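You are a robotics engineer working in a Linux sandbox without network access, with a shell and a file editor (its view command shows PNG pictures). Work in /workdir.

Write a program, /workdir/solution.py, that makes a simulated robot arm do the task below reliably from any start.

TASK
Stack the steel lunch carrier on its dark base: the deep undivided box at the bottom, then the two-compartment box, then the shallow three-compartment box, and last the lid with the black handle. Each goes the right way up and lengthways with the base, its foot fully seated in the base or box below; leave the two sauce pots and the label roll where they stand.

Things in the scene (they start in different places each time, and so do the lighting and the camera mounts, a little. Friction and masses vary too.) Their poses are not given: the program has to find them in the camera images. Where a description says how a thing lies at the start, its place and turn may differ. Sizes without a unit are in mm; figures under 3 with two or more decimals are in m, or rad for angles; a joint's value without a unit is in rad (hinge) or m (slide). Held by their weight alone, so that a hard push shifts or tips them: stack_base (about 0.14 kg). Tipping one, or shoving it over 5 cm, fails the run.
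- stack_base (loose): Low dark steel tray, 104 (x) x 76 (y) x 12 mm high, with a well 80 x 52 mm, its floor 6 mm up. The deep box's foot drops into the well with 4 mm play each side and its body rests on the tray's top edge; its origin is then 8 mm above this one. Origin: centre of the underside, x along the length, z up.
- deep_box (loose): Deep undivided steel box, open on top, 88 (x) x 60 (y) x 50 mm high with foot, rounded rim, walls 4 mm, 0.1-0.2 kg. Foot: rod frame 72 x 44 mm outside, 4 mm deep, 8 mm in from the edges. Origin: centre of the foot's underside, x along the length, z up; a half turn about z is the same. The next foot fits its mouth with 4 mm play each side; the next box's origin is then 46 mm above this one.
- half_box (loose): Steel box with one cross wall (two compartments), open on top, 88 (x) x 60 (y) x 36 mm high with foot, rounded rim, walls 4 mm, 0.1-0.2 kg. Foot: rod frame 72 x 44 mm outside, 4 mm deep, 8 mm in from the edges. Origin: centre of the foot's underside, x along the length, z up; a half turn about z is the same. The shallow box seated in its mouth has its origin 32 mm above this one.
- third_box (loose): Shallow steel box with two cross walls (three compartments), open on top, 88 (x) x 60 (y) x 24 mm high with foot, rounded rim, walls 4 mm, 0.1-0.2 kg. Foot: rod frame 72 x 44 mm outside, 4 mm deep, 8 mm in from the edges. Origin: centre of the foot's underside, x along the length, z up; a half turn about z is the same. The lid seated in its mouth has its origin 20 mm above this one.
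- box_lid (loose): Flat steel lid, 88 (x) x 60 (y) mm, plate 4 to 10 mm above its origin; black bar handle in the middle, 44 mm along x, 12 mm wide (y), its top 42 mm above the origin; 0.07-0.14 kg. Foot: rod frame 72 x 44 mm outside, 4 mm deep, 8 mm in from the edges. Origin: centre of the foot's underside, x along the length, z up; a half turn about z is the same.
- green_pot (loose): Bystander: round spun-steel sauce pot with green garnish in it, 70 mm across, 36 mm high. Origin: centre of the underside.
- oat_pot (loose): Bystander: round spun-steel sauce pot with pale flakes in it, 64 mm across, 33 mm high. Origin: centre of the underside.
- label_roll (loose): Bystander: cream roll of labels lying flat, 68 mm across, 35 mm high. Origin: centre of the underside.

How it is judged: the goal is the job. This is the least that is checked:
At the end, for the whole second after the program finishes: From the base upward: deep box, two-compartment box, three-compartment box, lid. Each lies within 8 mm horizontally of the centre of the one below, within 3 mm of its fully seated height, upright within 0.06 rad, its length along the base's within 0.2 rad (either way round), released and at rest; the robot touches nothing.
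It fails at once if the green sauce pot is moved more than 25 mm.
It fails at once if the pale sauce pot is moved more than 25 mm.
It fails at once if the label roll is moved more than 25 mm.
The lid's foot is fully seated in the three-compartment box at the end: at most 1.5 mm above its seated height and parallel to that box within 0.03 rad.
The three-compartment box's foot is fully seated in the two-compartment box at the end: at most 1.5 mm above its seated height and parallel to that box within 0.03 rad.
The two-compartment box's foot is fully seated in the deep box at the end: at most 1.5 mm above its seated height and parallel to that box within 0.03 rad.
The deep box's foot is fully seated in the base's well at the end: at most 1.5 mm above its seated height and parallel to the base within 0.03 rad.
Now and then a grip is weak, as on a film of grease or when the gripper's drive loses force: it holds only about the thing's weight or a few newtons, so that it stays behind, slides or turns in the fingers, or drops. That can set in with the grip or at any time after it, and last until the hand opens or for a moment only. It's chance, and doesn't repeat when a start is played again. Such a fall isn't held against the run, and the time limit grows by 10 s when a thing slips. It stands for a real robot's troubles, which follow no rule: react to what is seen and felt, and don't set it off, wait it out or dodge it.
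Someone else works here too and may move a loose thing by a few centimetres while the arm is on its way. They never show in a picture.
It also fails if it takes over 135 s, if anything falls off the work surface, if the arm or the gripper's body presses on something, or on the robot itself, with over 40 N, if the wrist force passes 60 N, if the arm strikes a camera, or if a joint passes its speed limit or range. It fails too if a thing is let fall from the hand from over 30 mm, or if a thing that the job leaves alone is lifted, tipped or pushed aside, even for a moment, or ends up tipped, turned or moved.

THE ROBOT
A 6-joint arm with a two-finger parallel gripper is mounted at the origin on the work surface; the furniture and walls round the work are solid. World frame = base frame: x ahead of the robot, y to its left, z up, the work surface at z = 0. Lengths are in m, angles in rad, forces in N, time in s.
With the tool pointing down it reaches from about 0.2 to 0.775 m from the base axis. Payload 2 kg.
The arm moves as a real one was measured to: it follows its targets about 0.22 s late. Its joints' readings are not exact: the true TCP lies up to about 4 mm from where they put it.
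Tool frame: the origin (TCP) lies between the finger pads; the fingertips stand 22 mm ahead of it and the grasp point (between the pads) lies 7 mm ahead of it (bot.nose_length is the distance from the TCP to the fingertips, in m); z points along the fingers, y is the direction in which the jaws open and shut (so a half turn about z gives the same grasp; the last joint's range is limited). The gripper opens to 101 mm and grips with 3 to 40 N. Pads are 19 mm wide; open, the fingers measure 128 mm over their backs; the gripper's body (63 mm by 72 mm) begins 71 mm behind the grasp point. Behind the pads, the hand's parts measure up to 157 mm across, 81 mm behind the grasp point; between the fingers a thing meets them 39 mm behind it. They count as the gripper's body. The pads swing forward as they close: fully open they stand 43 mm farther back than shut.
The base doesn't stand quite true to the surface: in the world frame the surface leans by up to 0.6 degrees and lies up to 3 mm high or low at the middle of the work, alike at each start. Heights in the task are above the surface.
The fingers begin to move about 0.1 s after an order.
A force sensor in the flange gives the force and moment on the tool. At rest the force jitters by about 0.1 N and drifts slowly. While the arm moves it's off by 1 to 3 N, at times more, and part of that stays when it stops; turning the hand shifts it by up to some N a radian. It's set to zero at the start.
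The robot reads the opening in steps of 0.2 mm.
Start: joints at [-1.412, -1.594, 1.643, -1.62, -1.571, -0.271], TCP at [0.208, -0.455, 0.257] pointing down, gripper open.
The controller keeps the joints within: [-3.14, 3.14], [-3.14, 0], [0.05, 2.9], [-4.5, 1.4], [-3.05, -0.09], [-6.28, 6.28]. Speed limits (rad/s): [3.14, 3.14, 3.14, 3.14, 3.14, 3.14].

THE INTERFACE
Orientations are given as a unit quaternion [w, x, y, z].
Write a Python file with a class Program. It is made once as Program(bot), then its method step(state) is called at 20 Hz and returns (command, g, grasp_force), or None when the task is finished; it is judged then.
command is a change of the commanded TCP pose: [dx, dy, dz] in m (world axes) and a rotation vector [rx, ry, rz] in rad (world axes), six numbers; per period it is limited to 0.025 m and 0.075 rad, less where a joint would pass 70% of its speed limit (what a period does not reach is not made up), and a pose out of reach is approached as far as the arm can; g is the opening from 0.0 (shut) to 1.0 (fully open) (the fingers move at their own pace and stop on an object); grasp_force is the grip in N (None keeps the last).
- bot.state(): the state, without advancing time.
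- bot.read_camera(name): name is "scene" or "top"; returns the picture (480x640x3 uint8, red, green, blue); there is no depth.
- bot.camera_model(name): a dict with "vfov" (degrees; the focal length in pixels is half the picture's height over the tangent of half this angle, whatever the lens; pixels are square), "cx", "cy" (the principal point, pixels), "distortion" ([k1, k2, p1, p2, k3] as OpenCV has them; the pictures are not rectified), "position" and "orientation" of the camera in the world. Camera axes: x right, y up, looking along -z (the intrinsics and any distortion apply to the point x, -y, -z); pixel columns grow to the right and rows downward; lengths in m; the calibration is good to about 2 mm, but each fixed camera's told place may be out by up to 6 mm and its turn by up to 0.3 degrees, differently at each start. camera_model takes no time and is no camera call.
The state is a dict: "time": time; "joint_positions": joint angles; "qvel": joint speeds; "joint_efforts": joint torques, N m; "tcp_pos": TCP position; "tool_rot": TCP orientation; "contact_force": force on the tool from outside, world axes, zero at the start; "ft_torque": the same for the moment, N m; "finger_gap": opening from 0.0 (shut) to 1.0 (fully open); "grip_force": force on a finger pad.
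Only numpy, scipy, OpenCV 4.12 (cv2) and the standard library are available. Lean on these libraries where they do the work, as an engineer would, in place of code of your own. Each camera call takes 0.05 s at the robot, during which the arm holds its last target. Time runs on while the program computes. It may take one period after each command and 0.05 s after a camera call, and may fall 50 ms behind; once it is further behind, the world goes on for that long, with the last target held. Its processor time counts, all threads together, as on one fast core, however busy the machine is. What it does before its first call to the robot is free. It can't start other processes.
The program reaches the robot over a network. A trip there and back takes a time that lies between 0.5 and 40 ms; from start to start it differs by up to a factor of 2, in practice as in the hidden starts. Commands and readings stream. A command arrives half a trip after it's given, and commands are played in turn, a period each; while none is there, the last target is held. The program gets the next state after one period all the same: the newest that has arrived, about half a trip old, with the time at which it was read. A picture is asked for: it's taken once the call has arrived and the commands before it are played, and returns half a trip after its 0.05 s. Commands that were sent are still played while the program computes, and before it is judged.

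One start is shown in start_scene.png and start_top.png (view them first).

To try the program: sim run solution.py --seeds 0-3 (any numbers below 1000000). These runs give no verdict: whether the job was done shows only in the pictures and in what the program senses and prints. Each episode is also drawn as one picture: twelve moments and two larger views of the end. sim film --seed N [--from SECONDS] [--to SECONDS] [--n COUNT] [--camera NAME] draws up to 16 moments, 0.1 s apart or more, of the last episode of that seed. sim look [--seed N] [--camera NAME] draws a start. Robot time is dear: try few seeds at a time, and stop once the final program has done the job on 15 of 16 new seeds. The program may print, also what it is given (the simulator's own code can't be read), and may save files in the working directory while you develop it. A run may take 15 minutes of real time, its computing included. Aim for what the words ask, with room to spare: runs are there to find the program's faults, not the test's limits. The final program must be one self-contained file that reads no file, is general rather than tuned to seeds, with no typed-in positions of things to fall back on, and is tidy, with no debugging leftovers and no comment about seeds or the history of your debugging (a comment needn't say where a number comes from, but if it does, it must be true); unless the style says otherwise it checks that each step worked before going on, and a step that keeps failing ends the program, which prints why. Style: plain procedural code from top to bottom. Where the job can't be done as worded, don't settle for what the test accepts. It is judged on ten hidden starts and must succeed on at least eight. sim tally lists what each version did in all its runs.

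View /workdir/start_scene.png

View /workdir/start_top.png

```bash
cd /workdir; ls -la; sim --help; sim run --help; sim look --help; sim film --help; nproc; python3 -V
```

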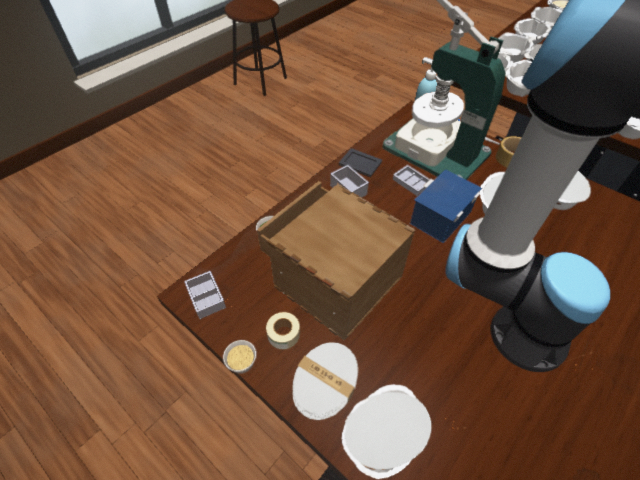

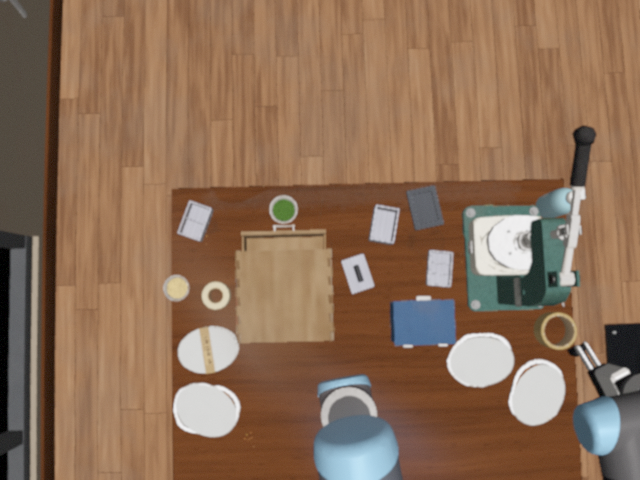

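```text
total 916
drwxr-xr-x  3 agent agent   4096 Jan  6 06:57 .
drwxr-xr-x 23 root  root    4096 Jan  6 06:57 ..
drwxr-xr-x  2 agent agent   4096 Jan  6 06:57 pics
-rw-r--r--  1 agent agent 504802 Jan  1  1970 start_scene.png
-rw-r--r--  1 agent agent 414085 Jan  1  1970 start_top.png
usage: sim [-h] {run,look,film,tally} ...

positional arguments:
  {run,look,film,tally}

options:
  -h, --help            show this help message and exit
usage: sim run [-h] [--seeds SEEDS] [--film] program

positional arguments:
  program

options:
  -h, --help     show this help message and exit
  --seeds SEEDS
  --film
usage: sim look [-h] [--seed SEED] [--camera CAMERA]

options:
  -h, --help       show this help message and exit
  --seed SEED
  --camera CAMERA
usage: sim film [-h] [--seed SEED] [--from START] [--to STOP] [--n N]
                [--camera CAMERA]

options:
  -h, --help       show this help message and exit
  --seed SEED
  --from START
  --to STOP
  --n N
  --camera CAMERA
4
Python 3.13.15
```

```bash
cd /workdir; ls pics; for s in 1 2 3 4 5 6; do sim look --seed $s --camera top; sim look --seed $s --camera scene; done; ls pics; python3 -c "import cv2,scipy,numpy;print(cv2.__version__,scipy.__version__,numpy.__version__)"; pip list 2>/dev/null
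```

```text
picture: /workdir/pics/look_1.png
picture: /workdir/pics/look_2.png
picture: /workdir/pics/look_3.png
picture: /workdir/pics/look_4.png
picture: /workdir/pics/look_5.png
picture: /workdir/pics/look_6.png
picture: /workdir/pics/look_7.png
picture: /workdir/pics/look_8.png
picture: /workdir/pics/look_9.png
picture: /workdir/pics/look_10.png
picture: /workdir/pics/look_11.png
picture: /workdir/pics/look_12.png
look_1.png
look_10.png
look_11.png
look_12.png
look_2.png
look_3.png
look_4.png
look_5.png
look_6.png
look_7.png
look_8.png
look_9.png
4.12.0 1.16.1 2.3.5
```

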